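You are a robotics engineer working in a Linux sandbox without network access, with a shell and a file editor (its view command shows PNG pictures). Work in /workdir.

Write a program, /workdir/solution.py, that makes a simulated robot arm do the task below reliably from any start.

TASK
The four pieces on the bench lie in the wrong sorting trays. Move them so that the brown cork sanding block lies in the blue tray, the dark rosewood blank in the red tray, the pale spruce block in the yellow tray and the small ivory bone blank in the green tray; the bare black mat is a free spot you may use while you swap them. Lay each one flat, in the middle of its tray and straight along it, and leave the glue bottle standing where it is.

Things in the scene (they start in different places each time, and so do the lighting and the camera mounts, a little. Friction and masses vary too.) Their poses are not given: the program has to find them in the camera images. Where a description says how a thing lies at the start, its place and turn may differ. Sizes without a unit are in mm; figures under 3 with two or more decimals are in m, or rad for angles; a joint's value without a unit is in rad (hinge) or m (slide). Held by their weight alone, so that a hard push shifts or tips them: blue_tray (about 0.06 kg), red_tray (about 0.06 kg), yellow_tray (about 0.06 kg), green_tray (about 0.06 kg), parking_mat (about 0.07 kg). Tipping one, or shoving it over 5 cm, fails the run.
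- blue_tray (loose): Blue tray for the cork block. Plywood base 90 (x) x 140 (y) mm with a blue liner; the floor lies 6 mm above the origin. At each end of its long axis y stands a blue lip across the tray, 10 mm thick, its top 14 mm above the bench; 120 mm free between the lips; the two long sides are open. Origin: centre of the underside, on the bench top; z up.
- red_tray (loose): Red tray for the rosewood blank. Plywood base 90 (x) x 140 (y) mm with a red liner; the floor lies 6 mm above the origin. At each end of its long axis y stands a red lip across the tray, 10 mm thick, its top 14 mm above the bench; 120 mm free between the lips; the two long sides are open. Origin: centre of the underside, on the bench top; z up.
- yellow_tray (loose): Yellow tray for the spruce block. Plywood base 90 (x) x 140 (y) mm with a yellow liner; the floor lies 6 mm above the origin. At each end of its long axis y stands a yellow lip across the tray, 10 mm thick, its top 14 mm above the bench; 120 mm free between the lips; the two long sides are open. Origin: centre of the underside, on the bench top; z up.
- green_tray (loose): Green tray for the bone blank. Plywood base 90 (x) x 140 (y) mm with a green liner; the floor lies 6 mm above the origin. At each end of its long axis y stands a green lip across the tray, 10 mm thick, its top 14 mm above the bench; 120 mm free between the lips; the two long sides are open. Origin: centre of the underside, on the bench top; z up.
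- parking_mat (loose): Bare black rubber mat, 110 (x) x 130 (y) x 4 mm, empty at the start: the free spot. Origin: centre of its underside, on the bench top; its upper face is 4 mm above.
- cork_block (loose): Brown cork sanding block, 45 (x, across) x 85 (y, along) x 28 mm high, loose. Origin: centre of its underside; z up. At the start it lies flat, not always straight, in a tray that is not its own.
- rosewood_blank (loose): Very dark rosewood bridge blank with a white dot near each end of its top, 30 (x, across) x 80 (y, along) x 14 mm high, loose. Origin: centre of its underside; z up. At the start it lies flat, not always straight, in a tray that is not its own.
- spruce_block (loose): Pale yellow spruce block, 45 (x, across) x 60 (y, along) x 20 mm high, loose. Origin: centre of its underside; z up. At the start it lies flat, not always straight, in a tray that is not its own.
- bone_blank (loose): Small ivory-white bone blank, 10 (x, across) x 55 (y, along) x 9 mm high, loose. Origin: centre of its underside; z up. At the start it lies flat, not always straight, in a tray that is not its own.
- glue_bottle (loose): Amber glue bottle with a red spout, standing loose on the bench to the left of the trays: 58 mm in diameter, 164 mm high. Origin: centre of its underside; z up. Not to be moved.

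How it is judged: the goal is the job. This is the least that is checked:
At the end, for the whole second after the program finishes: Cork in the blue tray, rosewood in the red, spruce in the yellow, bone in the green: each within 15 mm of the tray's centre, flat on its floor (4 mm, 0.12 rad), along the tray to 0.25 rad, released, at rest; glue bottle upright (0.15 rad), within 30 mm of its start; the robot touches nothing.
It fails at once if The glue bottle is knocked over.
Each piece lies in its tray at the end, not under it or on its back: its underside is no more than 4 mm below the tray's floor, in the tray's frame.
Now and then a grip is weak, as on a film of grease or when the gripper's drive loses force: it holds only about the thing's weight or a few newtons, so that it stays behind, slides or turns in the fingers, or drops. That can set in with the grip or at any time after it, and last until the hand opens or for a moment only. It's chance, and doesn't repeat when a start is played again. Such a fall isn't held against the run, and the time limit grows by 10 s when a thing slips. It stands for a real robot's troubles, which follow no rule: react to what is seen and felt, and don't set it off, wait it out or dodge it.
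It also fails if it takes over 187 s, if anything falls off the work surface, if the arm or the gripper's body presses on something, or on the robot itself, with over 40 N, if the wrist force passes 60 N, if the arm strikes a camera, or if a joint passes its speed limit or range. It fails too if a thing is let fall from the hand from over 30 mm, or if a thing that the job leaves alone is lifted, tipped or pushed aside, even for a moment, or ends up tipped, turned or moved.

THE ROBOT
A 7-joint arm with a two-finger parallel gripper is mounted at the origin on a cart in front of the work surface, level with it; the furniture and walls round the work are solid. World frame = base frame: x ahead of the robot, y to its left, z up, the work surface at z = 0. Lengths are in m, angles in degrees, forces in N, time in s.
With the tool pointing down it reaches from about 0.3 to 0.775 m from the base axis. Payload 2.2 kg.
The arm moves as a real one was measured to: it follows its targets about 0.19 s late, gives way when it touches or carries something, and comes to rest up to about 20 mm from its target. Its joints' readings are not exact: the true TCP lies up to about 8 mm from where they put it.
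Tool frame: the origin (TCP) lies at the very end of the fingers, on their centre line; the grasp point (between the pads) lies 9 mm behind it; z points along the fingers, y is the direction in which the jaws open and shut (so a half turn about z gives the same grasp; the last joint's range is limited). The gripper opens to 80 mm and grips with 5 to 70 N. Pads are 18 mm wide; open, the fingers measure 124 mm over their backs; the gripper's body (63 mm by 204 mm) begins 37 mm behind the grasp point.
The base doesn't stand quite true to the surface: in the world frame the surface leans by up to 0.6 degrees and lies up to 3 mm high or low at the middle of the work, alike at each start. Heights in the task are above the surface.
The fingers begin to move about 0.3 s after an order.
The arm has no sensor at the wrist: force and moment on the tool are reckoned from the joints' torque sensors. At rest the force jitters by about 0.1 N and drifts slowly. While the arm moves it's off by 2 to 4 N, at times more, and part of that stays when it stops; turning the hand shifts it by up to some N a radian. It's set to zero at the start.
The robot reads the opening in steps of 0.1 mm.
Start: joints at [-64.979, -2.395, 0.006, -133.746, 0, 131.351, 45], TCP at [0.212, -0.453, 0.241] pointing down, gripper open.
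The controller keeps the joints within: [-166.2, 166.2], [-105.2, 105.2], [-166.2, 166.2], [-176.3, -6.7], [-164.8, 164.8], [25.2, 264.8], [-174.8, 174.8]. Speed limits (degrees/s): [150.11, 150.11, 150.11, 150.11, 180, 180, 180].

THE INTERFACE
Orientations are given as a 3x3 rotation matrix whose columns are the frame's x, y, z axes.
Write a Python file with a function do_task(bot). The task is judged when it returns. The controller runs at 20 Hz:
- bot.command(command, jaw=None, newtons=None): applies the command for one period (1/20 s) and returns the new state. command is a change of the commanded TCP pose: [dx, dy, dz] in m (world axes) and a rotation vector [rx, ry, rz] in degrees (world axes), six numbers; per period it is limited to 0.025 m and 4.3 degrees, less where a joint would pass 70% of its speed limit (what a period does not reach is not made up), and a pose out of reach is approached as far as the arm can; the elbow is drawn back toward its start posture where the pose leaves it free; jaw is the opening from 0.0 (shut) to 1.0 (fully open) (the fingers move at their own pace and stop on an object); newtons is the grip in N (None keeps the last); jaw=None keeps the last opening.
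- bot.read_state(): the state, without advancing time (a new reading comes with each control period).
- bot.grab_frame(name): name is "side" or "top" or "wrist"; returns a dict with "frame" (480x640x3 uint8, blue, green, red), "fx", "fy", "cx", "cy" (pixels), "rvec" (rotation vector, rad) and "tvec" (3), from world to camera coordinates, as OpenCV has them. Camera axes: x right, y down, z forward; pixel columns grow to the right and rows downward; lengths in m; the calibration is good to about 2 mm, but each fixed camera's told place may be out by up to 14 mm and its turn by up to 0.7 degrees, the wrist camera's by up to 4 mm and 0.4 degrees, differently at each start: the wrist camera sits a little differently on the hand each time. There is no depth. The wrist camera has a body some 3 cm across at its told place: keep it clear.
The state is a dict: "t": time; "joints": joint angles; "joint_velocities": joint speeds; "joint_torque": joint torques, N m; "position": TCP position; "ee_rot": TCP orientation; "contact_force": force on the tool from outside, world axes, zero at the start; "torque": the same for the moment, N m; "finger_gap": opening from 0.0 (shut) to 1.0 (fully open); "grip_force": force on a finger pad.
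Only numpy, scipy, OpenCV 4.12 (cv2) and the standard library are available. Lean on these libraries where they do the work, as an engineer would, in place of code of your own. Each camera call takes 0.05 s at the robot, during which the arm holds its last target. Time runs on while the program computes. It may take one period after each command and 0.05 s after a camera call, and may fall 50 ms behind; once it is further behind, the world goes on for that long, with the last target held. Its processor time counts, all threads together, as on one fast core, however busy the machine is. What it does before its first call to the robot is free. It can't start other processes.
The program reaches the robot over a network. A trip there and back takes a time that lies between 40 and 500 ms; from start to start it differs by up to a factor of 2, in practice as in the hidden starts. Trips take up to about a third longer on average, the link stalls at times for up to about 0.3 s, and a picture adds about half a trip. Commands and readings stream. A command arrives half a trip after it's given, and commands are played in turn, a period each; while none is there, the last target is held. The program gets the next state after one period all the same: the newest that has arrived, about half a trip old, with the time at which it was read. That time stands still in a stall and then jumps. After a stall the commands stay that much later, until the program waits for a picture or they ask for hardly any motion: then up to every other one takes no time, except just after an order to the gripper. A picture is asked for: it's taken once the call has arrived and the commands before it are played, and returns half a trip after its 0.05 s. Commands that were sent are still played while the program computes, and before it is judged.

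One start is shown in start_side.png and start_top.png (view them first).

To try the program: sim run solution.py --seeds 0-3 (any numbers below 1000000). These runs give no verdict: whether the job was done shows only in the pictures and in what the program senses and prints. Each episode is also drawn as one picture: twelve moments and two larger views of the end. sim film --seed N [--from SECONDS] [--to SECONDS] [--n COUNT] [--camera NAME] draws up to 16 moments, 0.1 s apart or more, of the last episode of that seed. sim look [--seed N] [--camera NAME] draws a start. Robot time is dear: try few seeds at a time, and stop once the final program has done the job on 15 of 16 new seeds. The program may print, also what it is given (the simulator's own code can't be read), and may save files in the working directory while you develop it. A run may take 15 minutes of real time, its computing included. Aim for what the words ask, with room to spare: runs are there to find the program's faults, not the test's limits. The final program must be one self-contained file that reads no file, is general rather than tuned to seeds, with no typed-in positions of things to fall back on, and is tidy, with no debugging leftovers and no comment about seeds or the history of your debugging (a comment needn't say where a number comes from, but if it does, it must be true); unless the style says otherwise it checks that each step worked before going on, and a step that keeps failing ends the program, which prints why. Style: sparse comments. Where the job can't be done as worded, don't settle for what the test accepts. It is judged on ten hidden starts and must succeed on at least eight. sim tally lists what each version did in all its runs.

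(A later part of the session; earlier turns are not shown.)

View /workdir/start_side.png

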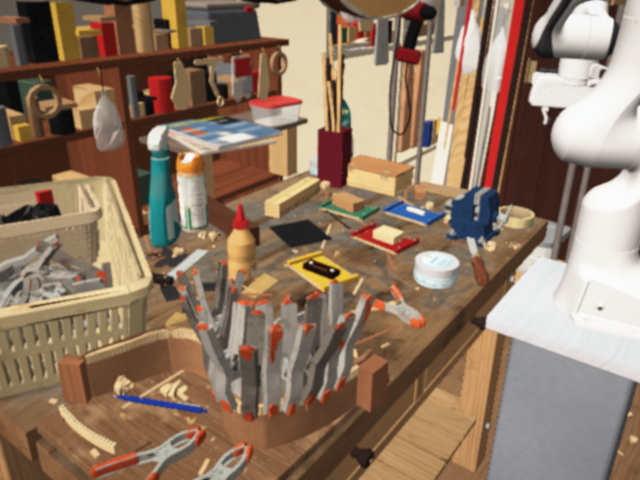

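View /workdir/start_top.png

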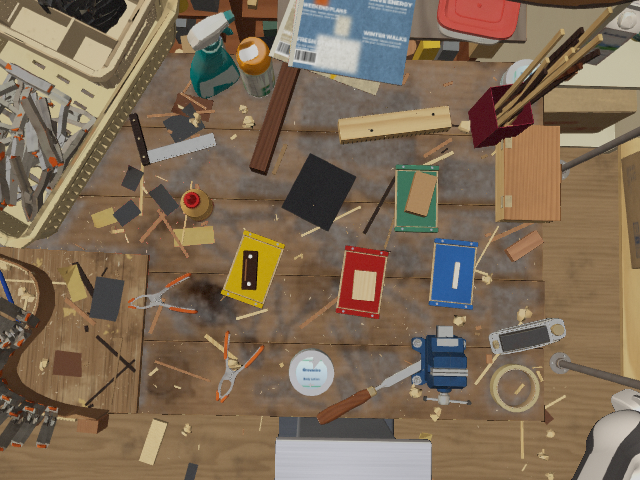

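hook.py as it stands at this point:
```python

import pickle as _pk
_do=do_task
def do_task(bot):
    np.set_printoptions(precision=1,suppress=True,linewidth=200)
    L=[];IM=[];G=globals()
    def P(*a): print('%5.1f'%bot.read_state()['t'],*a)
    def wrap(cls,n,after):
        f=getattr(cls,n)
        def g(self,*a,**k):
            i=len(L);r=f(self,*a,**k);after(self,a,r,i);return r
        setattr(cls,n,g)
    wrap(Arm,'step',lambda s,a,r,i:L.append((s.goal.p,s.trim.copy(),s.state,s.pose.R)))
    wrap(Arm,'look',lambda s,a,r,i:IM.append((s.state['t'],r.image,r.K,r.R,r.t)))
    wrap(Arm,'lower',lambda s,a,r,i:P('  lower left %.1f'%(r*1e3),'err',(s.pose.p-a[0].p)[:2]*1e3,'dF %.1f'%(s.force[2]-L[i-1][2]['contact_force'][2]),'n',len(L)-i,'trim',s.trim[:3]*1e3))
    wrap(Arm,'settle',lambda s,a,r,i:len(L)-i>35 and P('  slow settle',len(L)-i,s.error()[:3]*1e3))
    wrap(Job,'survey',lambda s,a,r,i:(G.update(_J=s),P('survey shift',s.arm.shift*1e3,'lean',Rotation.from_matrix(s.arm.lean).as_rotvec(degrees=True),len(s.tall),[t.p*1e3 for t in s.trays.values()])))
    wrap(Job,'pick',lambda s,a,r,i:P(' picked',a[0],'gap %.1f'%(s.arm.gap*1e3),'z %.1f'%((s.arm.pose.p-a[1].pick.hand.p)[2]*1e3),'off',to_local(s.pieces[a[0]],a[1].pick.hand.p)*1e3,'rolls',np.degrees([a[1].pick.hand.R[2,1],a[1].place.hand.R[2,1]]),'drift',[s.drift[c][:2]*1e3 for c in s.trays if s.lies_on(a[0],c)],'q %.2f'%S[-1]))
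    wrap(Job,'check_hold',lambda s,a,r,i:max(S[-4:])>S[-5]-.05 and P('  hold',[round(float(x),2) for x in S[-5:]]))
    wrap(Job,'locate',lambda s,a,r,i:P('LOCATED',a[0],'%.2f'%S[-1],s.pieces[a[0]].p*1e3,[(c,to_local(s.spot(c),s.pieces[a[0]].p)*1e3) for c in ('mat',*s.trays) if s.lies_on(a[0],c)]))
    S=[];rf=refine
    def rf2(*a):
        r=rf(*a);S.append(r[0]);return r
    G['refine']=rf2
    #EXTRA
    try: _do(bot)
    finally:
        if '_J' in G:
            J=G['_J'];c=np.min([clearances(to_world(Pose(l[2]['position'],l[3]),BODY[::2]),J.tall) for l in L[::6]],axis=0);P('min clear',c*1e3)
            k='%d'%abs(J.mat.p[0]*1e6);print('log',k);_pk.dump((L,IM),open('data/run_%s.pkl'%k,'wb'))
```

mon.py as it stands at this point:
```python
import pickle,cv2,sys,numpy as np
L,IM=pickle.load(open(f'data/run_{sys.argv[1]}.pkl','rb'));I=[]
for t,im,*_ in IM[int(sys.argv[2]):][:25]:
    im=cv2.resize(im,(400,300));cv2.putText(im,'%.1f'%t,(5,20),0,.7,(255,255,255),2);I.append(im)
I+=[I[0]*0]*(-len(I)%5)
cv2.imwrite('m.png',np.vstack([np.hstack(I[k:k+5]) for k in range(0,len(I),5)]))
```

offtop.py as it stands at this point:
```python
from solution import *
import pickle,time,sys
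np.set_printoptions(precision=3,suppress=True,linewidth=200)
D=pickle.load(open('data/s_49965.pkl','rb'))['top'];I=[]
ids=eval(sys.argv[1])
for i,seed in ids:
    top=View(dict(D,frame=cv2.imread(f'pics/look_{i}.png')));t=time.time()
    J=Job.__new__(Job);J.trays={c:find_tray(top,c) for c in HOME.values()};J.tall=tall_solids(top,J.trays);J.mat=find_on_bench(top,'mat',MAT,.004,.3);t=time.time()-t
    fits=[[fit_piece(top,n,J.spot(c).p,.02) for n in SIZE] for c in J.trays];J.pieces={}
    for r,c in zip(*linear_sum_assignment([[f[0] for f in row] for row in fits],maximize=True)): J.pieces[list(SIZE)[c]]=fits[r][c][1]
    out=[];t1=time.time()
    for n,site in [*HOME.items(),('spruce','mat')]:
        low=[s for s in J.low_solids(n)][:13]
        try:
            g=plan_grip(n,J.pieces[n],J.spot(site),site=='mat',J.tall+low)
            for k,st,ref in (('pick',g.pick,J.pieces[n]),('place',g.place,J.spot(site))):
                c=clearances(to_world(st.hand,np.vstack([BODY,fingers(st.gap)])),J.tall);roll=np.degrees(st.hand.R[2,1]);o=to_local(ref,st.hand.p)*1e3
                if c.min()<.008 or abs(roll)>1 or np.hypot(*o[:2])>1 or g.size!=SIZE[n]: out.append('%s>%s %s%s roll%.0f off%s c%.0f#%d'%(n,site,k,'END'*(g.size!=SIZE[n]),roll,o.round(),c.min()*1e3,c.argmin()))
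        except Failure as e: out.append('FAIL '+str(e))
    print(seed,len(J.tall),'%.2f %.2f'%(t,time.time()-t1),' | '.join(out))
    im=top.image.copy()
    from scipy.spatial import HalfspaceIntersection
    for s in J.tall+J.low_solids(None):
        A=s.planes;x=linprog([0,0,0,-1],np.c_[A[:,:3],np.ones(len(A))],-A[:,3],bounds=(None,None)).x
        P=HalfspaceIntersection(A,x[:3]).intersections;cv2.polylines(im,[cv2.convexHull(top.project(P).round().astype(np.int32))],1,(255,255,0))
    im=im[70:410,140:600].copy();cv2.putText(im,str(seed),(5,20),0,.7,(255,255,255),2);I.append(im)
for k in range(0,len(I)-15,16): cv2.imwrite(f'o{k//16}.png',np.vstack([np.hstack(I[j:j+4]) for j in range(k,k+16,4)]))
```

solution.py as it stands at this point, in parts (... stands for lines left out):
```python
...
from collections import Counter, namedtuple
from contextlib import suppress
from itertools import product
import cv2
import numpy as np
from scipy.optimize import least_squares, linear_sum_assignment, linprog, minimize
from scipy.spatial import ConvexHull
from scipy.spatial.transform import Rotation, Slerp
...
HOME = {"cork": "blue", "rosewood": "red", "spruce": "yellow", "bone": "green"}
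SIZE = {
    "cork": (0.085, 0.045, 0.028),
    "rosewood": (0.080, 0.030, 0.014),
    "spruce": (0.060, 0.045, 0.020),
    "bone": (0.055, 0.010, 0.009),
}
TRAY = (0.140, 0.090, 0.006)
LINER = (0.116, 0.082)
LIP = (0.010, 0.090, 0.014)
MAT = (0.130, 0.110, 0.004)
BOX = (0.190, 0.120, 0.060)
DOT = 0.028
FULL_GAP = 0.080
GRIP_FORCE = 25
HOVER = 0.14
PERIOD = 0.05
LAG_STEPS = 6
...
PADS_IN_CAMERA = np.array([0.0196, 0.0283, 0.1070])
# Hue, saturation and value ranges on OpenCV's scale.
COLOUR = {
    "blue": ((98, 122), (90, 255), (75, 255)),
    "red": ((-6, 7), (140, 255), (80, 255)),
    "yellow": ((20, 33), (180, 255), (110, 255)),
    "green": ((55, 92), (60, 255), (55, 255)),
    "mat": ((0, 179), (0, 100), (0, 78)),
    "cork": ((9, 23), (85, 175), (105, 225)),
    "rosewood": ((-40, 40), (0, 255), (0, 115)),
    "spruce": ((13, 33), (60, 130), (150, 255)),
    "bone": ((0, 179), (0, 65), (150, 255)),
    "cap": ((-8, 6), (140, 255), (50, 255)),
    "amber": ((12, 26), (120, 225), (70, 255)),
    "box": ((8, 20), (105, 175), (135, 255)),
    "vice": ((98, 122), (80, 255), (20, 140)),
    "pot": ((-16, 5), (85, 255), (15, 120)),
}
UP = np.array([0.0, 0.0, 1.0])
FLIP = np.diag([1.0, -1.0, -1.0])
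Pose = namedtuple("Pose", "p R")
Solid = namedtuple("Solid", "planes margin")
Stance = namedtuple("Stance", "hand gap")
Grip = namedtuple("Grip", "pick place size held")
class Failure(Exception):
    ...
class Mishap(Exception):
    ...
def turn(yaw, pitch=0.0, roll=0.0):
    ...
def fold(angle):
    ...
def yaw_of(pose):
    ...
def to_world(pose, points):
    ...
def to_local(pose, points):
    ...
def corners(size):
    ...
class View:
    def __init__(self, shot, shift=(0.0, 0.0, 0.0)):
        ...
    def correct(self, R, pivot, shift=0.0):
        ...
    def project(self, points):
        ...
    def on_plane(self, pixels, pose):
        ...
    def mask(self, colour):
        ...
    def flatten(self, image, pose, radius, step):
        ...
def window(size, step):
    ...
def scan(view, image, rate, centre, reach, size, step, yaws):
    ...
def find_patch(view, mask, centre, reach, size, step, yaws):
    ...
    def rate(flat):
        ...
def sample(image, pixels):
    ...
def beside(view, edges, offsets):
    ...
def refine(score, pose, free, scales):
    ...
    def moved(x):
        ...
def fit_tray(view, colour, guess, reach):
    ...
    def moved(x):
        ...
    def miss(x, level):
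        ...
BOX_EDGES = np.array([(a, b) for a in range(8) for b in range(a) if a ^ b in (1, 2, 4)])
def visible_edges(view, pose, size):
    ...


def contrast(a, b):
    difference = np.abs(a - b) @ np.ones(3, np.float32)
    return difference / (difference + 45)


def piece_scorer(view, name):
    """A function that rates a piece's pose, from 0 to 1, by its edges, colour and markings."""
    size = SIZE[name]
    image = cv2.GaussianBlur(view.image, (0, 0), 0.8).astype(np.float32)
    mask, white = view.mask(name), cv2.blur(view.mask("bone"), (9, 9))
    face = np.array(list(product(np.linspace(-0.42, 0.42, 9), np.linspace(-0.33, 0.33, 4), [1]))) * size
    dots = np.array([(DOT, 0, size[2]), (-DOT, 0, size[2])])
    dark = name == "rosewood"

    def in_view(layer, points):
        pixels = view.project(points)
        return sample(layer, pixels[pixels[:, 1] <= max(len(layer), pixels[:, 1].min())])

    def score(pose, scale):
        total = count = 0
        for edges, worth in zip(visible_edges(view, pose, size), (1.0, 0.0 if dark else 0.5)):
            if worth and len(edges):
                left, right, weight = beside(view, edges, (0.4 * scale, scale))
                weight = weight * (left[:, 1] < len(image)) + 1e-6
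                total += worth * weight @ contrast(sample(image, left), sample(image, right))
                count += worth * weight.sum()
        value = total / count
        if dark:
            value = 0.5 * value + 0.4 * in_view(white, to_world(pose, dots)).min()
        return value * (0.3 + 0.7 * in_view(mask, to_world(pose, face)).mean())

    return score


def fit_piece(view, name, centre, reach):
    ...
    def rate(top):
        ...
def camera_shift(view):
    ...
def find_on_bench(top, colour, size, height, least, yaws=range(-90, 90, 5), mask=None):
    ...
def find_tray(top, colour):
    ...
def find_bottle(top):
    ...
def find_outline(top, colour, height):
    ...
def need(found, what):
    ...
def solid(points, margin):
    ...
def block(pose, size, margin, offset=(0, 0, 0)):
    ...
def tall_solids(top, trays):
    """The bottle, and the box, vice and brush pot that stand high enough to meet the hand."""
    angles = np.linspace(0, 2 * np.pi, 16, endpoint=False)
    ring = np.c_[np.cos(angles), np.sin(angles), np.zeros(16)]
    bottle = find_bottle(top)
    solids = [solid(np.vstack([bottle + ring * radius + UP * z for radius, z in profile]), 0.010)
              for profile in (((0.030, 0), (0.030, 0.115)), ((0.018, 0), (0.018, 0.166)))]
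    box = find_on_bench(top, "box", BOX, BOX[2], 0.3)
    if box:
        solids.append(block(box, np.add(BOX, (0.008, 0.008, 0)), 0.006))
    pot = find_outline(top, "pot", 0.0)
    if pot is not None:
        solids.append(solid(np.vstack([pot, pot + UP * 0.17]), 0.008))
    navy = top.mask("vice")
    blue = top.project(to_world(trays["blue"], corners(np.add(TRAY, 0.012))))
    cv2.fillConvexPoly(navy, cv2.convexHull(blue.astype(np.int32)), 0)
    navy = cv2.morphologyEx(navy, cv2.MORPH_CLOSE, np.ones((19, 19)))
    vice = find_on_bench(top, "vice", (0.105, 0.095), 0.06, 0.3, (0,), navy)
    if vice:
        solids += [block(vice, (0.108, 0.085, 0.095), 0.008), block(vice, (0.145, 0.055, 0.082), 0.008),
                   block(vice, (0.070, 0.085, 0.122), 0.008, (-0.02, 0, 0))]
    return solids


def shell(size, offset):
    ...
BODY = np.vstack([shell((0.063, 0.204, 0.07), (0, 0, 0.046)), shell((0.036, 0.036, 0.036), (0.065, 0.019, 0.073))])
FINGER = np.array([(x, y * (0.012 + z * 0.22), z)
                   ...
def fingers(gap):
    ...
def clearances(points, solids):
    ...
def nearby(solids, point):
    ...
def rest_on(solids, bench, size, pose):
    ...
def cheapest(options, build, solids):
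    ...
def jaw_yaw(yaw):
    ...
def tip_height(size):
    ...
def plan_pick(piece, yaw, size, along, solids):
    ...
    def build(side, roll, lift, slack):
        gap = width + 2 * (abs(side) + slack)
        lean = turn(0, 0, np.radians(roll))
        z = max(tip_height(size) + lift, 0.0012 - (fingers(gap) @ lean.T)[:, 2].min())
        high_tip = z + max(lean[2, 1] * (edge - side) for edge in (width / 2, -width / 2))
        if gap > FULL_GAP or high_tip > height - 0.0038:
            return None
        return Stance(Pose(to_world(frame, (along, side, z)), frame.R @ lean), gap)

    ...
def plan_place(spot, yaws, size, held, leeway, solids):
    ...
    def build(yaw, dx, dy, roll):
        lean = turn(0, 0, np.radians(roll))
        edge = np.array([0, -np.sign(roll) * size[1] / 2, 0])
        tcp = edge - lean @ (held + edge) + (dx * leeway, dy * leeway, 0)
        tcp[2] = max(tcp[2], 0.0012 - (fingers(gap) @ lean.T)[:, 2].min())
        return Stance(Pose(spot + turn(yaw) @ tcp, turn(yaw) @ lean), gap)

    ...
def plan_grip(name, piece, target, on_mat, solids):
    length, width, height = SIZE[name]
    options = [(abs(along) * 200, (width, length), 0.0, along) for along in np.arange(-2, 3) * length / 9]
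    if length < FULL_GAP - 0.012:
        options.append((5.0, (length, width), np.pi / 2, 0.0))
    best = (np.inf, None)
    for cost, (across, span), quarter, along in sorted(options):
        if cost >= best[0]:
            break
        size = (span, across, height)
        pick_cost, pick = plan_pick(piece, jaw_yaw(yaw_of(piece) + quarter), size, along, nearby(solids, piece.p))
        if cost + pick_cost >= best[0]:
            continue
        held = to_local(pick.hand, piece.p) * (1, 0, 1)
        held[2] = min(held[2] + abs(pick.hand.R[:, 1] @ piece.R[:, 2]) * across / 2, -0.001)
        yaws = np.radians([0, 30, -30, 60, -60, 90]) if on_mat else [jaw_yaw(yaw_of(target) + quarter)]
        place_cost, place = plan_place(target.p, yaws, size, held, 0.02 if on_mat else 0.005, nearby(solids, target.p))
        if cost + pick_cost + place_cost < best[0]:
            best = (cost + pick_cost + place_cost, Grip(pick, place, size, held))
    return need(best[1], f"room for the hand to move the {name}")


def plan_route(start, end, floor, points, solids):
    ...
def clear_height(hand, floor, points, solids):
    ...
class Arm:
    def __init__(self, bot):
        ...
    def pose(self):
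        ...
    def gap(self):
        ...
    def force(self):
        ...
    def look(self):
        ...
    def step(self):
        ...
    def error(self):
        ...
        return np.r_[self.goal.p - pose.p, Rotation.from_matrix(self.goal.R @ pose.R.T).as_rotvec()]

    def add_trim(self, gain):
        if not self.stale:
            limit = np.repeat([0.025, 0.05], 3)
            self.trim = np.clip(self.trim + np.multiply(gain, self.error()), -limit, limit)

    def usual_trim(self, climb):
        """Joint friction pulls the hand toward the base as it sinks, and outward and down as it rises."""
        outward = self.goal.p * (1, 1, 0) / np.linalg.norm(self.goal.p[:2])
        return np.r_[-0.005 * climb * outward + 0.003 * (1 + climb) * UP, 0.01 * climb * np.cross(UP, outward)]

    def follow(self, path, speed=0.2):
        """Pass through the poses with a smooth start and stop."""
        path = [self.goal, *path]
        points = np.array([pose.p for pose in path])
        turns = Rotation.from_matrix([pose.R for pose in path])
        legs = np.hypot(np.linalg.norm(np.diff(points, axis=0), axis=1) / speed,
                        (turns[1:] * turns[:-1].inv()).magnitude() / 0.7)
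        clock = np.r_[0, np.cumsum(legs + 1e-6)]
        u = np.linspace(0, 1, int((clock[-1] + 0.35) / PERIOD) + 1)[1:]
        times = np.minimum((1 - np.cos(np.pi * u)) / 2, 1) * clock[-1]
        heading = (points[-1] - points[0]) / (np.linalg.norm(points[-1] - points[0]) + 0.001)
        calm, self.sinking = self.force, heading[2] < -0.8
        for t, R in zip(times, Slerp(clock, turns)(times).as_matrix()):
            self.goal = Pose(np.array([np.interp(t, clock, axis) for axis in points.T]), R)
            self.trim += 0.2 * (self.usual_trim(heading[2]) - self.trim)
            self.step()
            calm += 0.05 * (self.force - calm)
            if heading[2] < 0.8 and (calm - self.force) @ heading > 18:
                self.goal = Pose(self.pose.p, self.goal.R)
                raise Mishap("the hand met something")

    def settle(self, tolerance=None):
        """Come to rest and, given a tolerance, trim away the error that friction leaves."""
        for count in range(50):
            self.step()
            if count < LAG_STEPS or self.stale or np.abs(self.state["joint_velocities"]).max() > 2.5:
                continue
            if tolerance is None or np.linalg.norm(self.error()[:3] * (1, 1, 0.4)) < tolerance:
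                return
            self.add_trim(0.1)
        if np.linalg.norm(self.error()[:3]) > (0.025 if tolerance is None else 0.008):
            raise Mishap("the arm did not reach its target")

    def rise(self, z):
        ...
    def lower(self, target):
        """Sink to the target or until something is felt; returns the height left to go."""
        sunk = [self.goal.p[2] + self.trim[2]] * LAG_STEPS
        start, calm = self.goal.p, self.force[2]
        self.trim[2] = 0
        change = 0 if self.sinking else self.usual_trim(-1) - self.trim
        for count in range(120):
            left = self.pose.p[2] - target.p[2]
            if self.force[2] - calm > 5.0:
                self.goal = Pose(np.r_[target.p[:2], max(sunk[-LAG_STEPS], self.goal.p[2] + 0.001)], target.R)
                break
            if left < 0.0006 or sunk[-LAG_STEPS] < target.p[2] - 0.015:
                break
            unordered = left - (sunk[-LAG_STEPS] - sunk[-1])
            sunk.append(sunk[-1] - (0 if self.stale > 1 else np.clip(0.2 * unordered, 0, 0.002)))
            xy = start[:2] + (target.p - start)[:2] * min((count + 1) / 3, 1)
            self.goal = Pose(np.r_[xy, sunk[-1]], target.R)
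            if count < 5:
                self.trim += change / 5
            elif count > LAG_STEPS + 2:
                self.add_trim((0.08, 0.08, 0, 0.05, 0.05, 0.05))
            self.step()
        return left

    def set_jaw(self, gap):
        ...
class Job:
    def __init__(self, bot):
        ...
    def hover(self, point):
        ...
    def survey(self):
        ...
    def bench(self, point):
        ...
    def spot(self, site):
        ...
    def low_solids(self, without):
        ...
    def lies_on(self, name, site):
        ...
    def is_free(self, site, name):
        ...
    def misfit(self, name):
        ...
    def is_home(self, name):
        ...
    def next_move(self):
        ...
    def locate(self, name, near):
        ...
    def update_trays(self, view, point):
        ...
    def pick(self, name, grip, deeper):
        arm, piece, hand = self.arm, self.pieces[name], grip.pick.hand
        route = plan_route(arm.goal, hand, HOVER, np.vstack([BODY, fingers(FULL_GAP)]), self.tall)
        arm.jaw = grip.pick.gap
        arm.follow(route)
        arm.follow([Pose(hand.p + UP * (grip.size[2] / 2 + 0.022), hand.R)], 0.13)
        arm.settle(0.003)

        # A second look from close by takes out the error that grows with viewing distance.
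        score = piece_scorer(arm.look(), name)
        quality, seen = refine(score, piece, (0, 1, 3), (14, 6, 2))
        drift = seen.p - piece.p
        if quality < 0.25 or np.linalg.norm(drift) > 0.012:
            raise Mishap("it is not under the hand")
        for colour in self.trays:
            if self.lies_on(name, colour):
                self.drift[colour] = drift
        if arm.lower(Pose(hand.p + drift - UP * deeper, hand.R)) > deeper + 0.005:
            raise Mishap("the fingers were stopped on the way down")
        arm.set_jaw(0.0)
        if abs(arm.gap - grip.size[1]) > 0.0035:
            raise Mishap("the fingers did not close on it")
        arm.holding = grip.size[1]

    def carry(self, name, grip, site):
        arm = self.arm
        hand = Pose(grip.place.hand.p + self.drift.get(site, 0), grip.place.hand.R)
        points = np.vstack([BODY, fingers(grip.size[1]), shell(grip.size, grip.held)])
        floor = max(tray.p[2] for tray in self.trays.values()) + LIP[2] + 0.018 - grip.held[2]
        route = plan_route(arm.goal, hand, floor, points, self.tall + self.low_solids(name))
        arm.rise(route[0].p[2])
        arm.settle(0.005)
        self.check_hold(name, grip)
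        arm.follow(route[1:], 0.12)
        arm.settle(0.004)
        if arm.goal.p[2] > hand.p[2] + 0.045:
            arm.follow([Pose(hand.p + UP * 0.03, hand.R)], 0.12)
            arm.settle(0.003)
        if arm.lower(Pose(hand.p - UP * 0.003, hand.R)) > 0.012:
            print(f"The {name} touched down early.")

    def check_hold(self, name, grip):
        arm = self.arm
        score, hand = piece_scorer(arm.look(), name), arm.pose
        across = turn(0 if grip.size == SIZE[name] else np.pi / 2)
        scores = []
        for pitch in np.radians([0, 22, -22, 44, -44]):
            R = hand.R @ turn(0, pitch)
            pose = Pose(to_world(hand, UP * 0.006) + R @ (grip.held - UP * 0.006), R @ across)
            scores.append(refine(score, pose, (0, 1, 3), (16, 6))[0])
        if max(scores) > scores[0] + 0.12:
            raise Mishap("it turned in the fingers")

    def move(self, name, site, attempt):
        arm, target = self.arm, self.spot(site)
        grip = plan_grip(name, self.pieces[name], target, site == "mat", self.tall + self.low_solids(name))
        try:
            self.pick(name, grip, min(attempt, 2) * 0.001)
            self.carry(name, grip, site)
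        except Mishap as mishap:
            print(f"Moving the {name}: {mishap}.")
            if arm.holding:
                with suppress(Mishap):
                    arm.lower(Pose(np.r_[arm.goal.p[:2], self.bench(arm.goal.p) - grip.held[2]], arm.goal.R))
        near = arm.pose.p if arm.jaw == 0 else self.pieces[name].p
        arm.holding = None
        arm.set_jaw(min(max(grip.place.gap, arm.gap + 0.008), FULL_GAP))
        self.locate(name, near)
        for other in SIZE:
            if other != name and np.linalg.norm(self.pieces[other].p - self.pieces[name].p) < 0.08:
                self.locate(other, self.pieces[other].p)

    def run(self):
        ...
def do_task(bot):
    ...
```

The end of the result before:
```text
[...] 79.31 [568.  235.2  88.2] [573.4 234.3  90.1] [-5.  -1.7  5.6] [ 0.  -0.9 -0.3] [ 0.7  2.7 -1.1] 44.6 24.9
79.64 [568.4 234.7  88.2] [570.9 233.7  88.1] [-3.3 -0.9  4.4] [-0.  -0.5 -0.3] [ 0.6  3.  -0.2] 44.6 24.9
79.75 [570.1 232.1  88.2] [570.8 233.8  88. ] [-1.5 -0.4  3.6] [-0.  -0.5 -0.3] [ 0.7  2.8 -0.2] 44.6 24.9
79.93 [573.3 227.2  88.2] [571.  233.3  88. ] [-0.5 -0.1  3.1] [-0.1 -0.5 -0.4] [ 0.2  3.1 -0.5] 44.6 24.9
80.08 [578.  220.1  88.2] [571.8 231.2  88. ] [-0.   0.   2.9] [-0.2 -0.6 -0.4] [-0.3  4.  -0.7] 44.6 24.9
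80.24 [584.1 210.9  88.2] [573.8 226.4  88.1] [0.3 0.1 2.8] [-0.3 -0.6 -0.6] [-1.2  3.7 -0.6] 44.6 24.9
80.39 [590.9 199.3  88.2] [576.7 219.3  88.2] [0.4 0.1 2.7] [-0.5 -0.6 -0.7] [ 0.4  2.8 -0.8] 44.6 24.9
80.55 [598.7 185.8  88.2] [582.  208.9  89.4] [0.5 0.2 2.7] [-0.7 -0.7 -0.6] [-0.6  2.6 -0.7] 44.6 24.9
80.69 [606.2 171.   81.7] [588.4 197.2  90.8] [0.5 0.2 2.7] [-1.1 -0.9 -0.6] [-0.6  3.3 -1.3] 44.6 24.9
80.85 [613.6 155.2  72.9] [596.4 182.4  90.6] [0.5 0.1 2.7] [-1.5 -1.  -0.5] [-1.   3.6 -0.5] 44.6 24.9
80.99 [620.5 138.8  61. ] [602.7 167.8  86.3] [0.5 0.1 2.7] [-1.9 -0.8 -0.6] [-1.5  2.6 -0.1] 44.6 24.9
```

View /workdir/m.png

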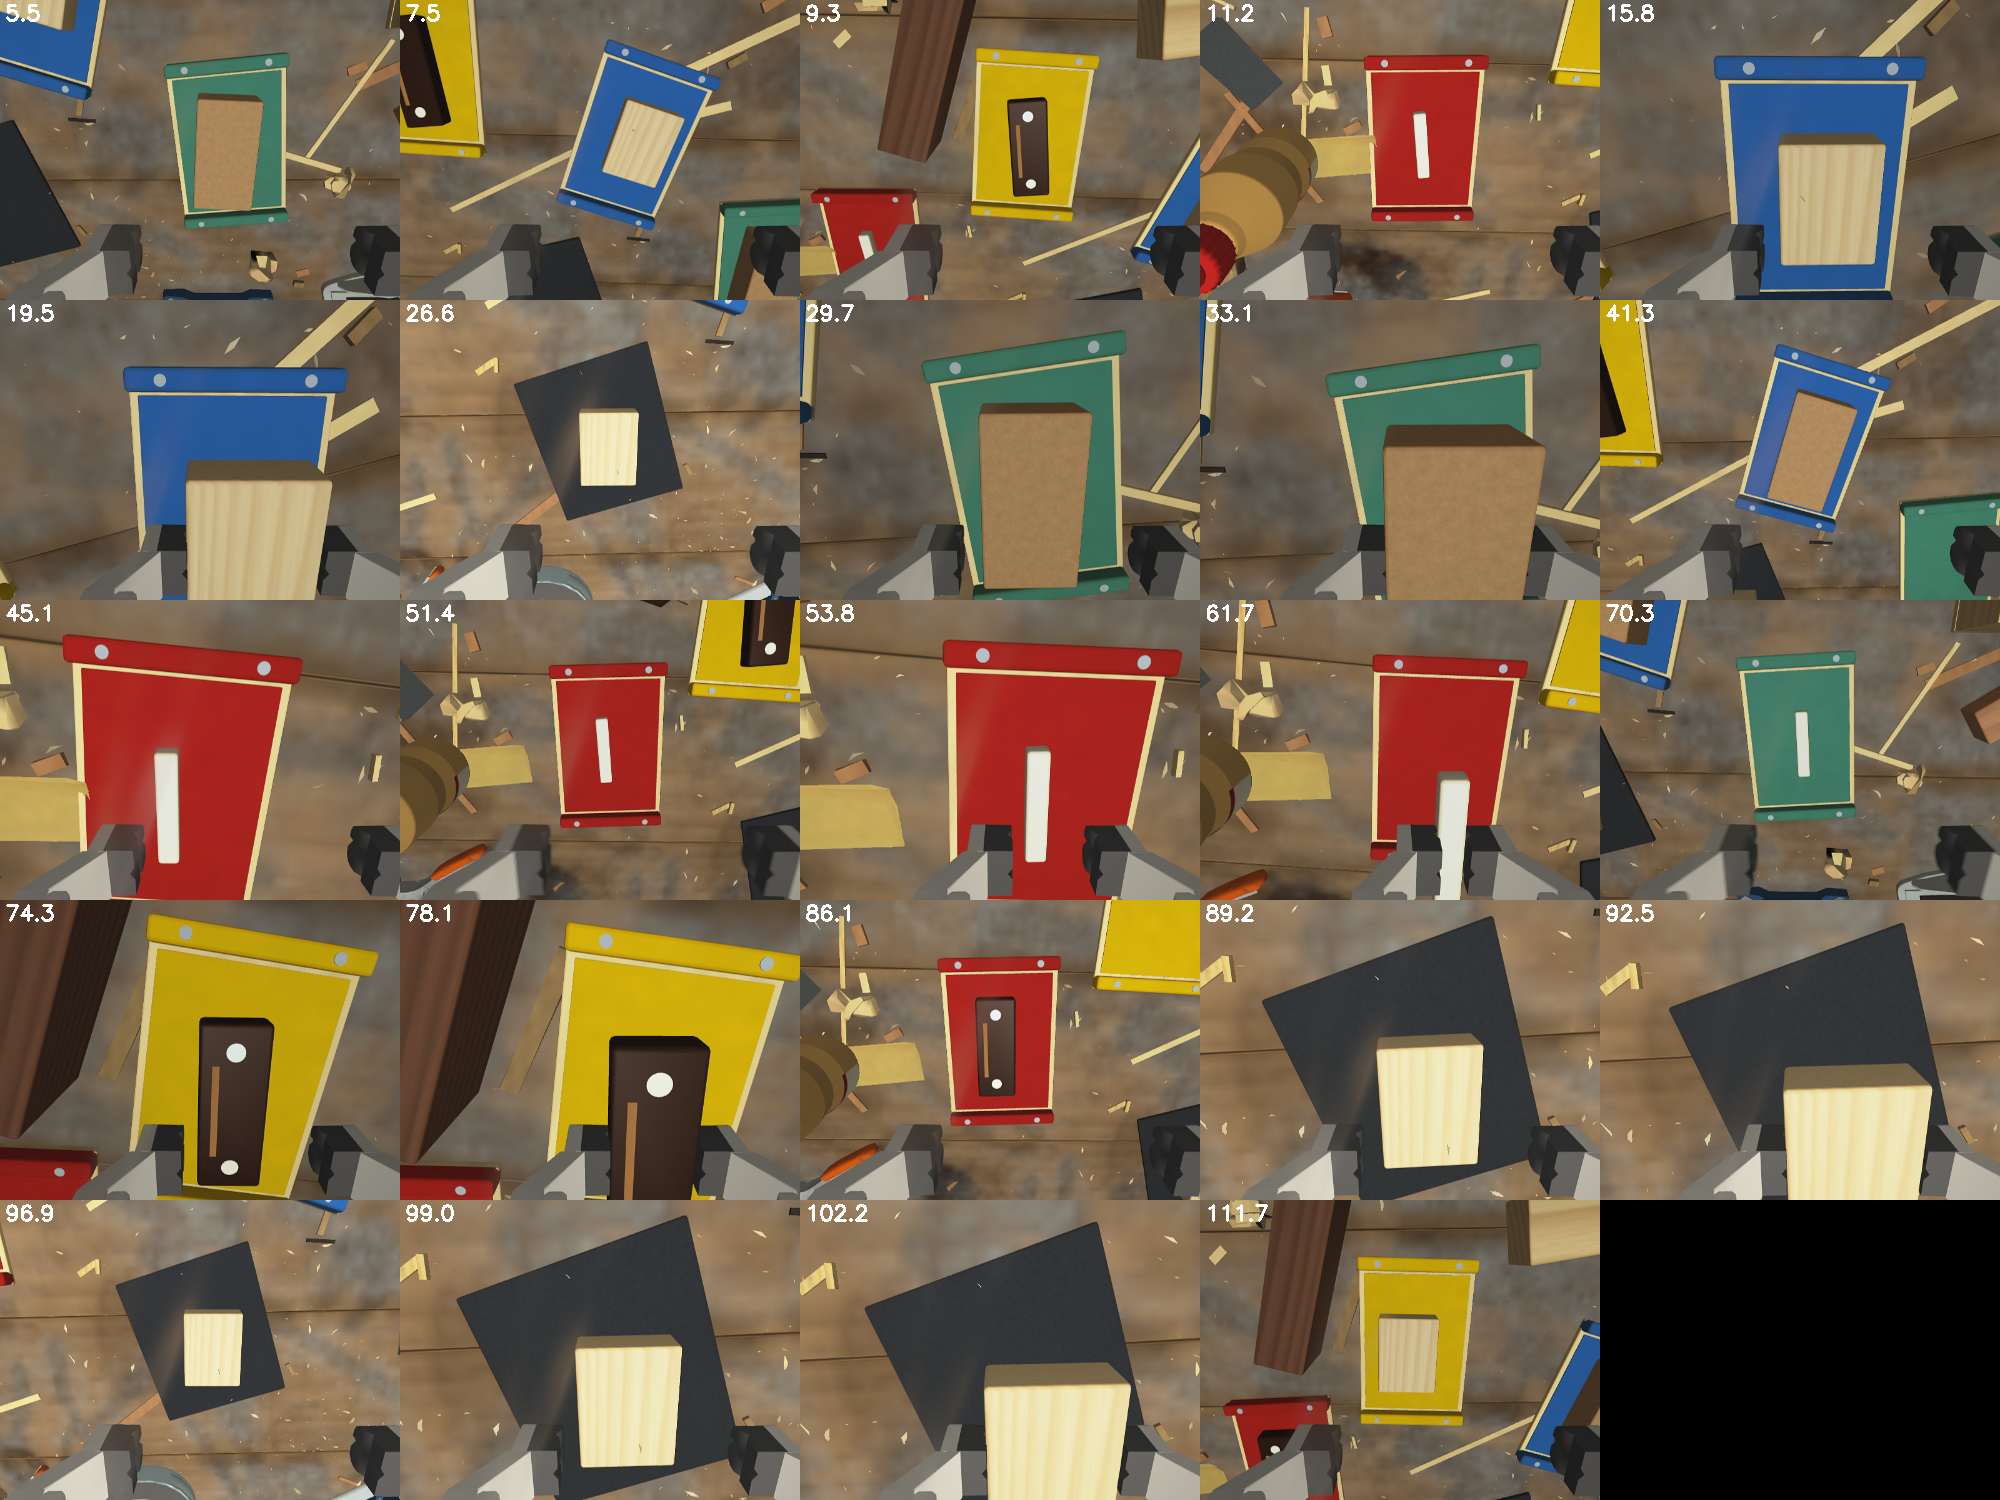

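```bash
cd /workdir; python3 - <<'E'
s=open('solution.py').read()
def rep(a,b):
    global s
    assert s.count(a)>=1,a
    s=s.replace(a,b)
rep("LINER = (0.116, 0.082)","LINER = (0.115, 0.0813)")
rep('"cork": ((9, 23), (85, 175), (105, 225))','"cork": ((9, 24), (80, 175), (100, 255))')
rep('"spruce": ((13, 33), (60, 130), (150, 255))','"spruce": ((12, 36), (20, 135), (135, 255))')
rep('"bone": ((0, 179), (0, 65), (150, 255))','"bone": ((0, 179), (0, 72), (140, 255))')
rep("def piece_scorer(view, name):","def piece_scorer(view, name, by_colour=0.7):")
rep("(0.3 + 0.7 * in_view","(1 - by_colour + by_colour * in_view")
rep("piece_scorer(arm.look(), name)","piece_scorer(arm.look(), name, by_colour=0.15)")
rep("quality < 0.25","quality < 0.3")
rep("for radius, z in profile]), 0.010)","for radius, z in profile]), 0.014)")
rep("options.append((5.0,","options.append((2.5,")
rep('''            self.goal = Pose(np.array([np.interp(t, clock, axis) for axis in points.T]), R)
            self.trim += 0.2 * (self.usual_trim(heading[2]) - self.trim)
''','''            p = np.array([np.interp(t, clock, axis) for axis in points.T])
            self.trim += 0.3 * (self.usual_trim(heading[2], (p[2] - self.goal.p[2]) / PERIOD) - self.trim)
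            self.goal = Pose(p, R)
''')
rep("def usual_trim(self, climb):","def usual_trim(self, climb, rate=0.0):")
rep('''        return np.r_[-0.005 * climb * outward + 0.003 * (1 + climb) * UP, 0.01 * climb * np.cross(UP, outward)]''',
'''        shift = 0.003 * (1 + climb) * UP - (0.005 * climb + 0.028 * rate) * outward
        return np.r_[shift, 0.01 * climb * np.cross(UP, outward)]''')
rep('''        """Sink to the target or until something is felt; returns the height left to go."""''','''        """Sink to the target or until something is felt; returns whether something was."""''')
rep('''            if self.force[2] - calm > 5.0:
                self.goal = Pose(np.r_[target.p[:2], max(sunk[-LAG_STEPS], self.goal.p[2] + 0.001)], target.R)
                break
''','''            if self.force[2] - calm > 4.5 or not self.holding and self.state["grip_force"] > 0.15:
                self.goal = Pose(np.r_[target.p[:2], self.pose.p[2] - 0.001], target.R)
                return True
''')
rep("np.clip(0.2 * unordered, 0, 0.002)","np.clip(0.2 * unordered, 0.0001 if not self.holding else 0.0003, 0.002)")
rep('''            sunk.append(sunk[-1] - (0 if self.stale > 1 else np.clip(0.2 * unordered, 0.0001 if not self.holding else 0.0003, 0.002)))
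''','''            stride = np.clip(0.2 * unordered, 0.0003 if self.holding else 0.00005, 0.002)
            sunk.append(sunk[-1] - (0 if self.stale > 1 else stride))
''')
rep('''            self.step()
        return left
''','''            self.step()
        return False
''')
rep('''        if arm.lower(Pose(hand.p + drift - UP * deeper, hand.R)) > deeper + 0.005:
            raise Mishap("the fingers were stopped on the way down")
''','''        target = hand.p + drift - UP * deeper
        if arm.lower(Pose(target, hand.R)):
            # Fingertips that rest on a tray would drag it along as they close.
            target[2] = arm.pose.p[2] + 0.0015
            arm.rise(target[2] + 0.012)
            arm.settle()
            if target[2] > hand.p[2] + 0.006 or arm.lower(Pose(target, hand.R)):
                raise Mishap("the fingers were stopped on the way down")
''')
rep('''        if arm.lower(Pose(hand.p - UP * 0.003, hand.R)) > 0.012:
            print(f"The {name} touched down early.")
''','''        arm.lower(Pose(hand.p - UP * 0.002, hand.R))
        if arm.pose.p[2] > hand.p[2] + 0.025:
            raise Failure(f"the {name} cannot be lowered far enough to let it go")
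''')
rep("min(attempt, 2) * 0.001","0.002 if attempt > 1 else 0.0")
rep("0.0012 - (fingers","0.0015 - (fingers")
open('solution.py','w').write(s)
h=open('hook.py').read()
h=h.replace("'  lower left %.1f'%(r*1e3),'err',(s.pose.p-a[0].p)[:2]*1e3","'  lower',r,'err',(s.pose.p-a[0].p)*1e3").replace(",'trim',s.trim[:3]*1e3","")
h=h.replace("G.update(_J=s)","G.update(_J=s,_T=dict(s.trays))").replace("P('min clear',c*1e3)","P('min clear',c*1e3,'tray moved',np.array([np.linalg.norm(J.trays[c].p-_T[c].p) for c in _T])*1e3)")
h=h.replace("_pk.dump((L,IM),open('data/run_%s.pkl'%k,'wb'))","_pk.dump((L,IM),open('data/run_%s.pkl'%k,'wb'));_pk.dump([s.planes for s in J.tall],open('data/tall_%s.pkl'%k,'wb'))")
open('hook.py','w').write(h)
m=open('mon.py').read()
m=m.replace("for t,im,*_ in IM[int(sys.argv[2]):][:25]:\n","""from scipy.spatial import HalfspaceIntersection
from scipy.optimize import linprog
V=[HalfspaceIntersection(A,linprog([0,0,0,-1],np.c_[A[:,:3],np.ones(len(A))],-A[:,3],bounds=(None,None)).x[:3]).intersections for A in pickle.load(open(f'data/tall_{sys.argv[1]}.pkl','rb'))]
for t,im,K,R,tt in IM[int(sys.argv[2]):][:25]:
    im=im.copy()
    for P in V:
        for Q in (P[P[:,2]<.02],P[P[:,2]>.02]):
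            q=(Q@R.T+tt)@K.T
            if q[:,2].min()>.02: cv2.polylines(im,[cv2.convexHull((q[:,:2]/q[:,2:]).astype(np.int32))],1,(255,255,0),2)
""")
open('mon.py','w').write(m)
E
cat solution.py hook.py > dbg.py; sim run dbg.py --seeds 19,26 | tee out.txt; python3 mon.py $(grep -m1 -oP 'log \K\d+' out.txt) 0
```

View /workdir/m.png

```text
seed 19: ran (87.38 s, 2.39 s of it while the program computed)
  peaks (forces smoothed over 0.04 s; joint_speed as a share of its limit): {'wrist_N': 10.62, 'joint_speed': 0.24}
  printed:
     12.5 survey shift [-1.6  1.4  0.4] lean [1.  2.1 0. ] 7 [array([641.4, -48.2,   1.6]), array([580.1, 264. ,   1.5]), array([699.7, 119.6,   2.4]), array([ 519.8, -182.1,    0.7])]
     17.7   lower False err [ 0.3 -0.5  0.6] dF 0.6 n 24
     18.5  picked spruce gap 44.6 z -0.5 off [0. 0. 8.] rolls [0. 0.] drift [array([0.9, 2. ])] q 0.56
     23.9   lower True err [-0.9 -0.2  0.1] dF 5.9 n 27
     26.9 LOCATED spruce 0.77 [464.5  28.7   5.5] [('mat', array([-1.2, -2.1,  0. ]))]
     31.1   lower False err [ 0.5 -0.2  0.1] dF -0.1 n 27
     31.9  picked cork gap 44.3 z -0.9 off [ 0.   0.  11.2] rolls [0. 0.] drift [array([1.8, 2.1])] q 0.48
     33.1   hold [0.52, 0.59, 0.42, 0.53, 0.39]
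     36.5   lower True err [ 1.4 -0.5  7.1] dF 4.5 n 25
     39.7 LOCATED cork 0.74 [642.6 -48.9   7.6] [('blue', array([ 1.4, -0.4, -0. ]))]
     44.4   lower False err [ 0.4 -1.7  0.5] dF 0.8 n 21
     45.7  picked bone gap 9.7 z -0.9 off [ -0.  -29.4   2.5] rolls [0. 0.] drift [array([-0.6,  0.4])] q 0.71
     47.3   hold [0.66, 0.66, 0.6, 0.69, 0.55]
     53.1   lower True err [-0.5  0.2  0.8] dF 22.9 n 29
     56.2 LOCATED bone 0.81 [ 519.9 -183.8    6.7] [('green', array([ 0.4, -1.6,  0. ]))]
     61.5   lower False err [ 0.3 -0.6 -0.2] dF 0.5 n 25
     62.4  picked rosewood gap 29.6 z -0.3 off [0. 0. 3.] rolls [ 0.  19.6] drift [array([-0.4,  1.4])] q 0.76
     63.7   hold [0.72, 0.68, 0.3, 0.6, 0.23]
     68.3   lower False err [-0.5 -2.2  0.2] dF -0.2 n 33
     71.7 LOCATED rosewood 0.70 [581.3 256.9   7.5] [('red', array([-0.3, -4.4,  0. ]))]
     76.4   lower False err [ 0.4 -0.2  0.1] dF 0.7 n 25
     77.3  picked spruce gap 44.6 z -4.2 off [0. 0. 8.] rolls [0. 0.] drift [] q 0.45
     83.0   lower False err [-0.3 -2.1  0.2] dF -0.8 n 23
     86.0 LOCATED spruce 0.69 [699.5 118.3   8.4] [('yellow', array([-0.2, -1.4, -0. ]))]
    cork: 1.4 mm and 0.2 degrees off in the blue tray
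    rosewood: 4.4 mm and 0.1 degrees off in the red tray
    spruce: 1.4 mm and 0.2 degrees off in the yellow tray
    bone: 1.7 mm and 0.3 degrees off in the green tray
     86.0 min clear [  9.   14.7  35.8 107.4  57.6  69.2  94.8] tray moved [0.1 3.  0.1 0.4]
    log 465072
seed 26: ran (110.0 s, 2.05 s of it while the program computed)
  peaks (forces smoothed over 0.04 s; joint_speed as a share of its limit): {'wrist_N': 5.03, 'joint_speed': 0.33}
  printed:
     11.6 survey shift [-0.3  3.4  0.2] lean [0.8 1.8 0. ] 7 [array([511.4, -60.8,   0.4]), array([593.2, 243.4,   1.8]), array([607.7, 113.3,   1.8]), array([ 475.1, -227.2,    0.3])]
     16.5   lower False err [ 0.6 -0.4  0.1] dF 0.6 n 25
     17.3  picked spruce gap 44.6 z -0.7 off [0. 0. 8.] rolls [ 0. -4.] drift [array([1.6, 2.2])] q 0.57
     21.8   lower True err [-0.5 -0.3  2.1] dF 7.3 n 23
     24.6 LOCATED spruce 0.83 [ 649.6 -183.5    4.7] [('mat', array([-3.8, -2. , -0. ]))]
     30.0   lower False err [ 0.5 -0.1  0.5] dF 0.1 n 38
     30.8  picked cork gap 44.3 z 0.1 off [ 0.   0.  11.2] rolls [0. 0.] drift [array([0.2, 0.9])] q 0.47
     36.8   lower True err [0.1 0.  2.5] dF 4.7 n 37
     39.8 LOCATED cork 0.77 [510.7 -61.4   6.4] [('blue', array([-1.1, -0.7, -0. ]))]
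     44.5   lower False err [ 0.7 -0.1  0.6] dF -1.2 n 36
     45.3  picked spruce gap 44.6 z 0.0 off [-0.   4.2  8. ] rolls [0. 0.] drift [] q 0.79
     52.1   lower False err [0.5 0.  0.5] dF 2.9 n 38
     55.2 LOCATED spruce 0.68 [608.8 112.6   7.8] [('yellow', array([ 0.9, -0.1,  0. ]))]
     60.4   lower False err [ 0.8 -0.   0.6] dF 1.4 n 24
     61.1  picked bone gap 54.0 z 0.6 off [0.  0.  2.5] rolls [ 0. -4.] drift [array([1.2, 0. ])] q 0.56
     62.3   hold [0.67, 0.71, 0.62, 0.71, 0.66]
     68.8   lower True err [-0.8 -0.1  3.1] dF 7.9 n 22
     71.8 LOCATED bone 0.83 [ 649.2 -183.9    4.7] [('mat', array([-4.3, -2.2, -0. ]))]
     76.6   lower False err [ 0.3 -0.8 -2.2] dF 1.1 n 30
     77.5  picked rosewood gap 29.7 z -2.6 off [0. 0. 3.] rolls [ 0.  15.8] drift [array([2.2, 3. ])] q 0.70
     78.6   hold [0.74, 0.69, 0.27, 0.59, 0.25]
     86.3   lower False err [ 0.1 -0.2  0.5] dF 2.0 n 36
     89.5 LOCATED rosewood 0.69 [596.  239.    7.8] [('red', array([ 2.6,  0.3, -0. ]))]
     96.3   lower False err [ 1.3 -0.4  0.5] dF 1.7 n 35
     97.1  picked bone gap 9.7 z 0.0 off [0.  0.  2.5] rolls [0. 0.] drift [] q 0.80
     98.2   hold [0.71, 0.72, 0.64, 0.71, 0.6]
    103.9   slow settle 50 [-3.8  3.   3.4]
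    105.6   lower False err [-0.7  0.3  0.6] dF 2.7 n 34
    108.6 LOCATED bone 0.77 [ 474.6 -229.1    6.3] [('green', array([-0.8, -0.7,  0. ]))]
    cork: 1.3 mm and 0.5 degrees off in the blue tray
    rosewood: 2.6 mm and 0.2 degrees off in the red tray
    spruce: 0.9 mm and 0.1 degrees off in the yellow tray
    bone: 1.1 mm and 0.1 degrees off in the green tray
    108.6 min clear [ 12.6  21.5   8.8  22.8  69.1  54.1 100.6] tray moved [0.4 4.2 0.6 1.4]
    log 652965
seed 19 drawn, picture: /workdir/pics/film_12_19.png
seed 26 drawn, picture: /workdir/pics/film_12_26.png
2 run
```

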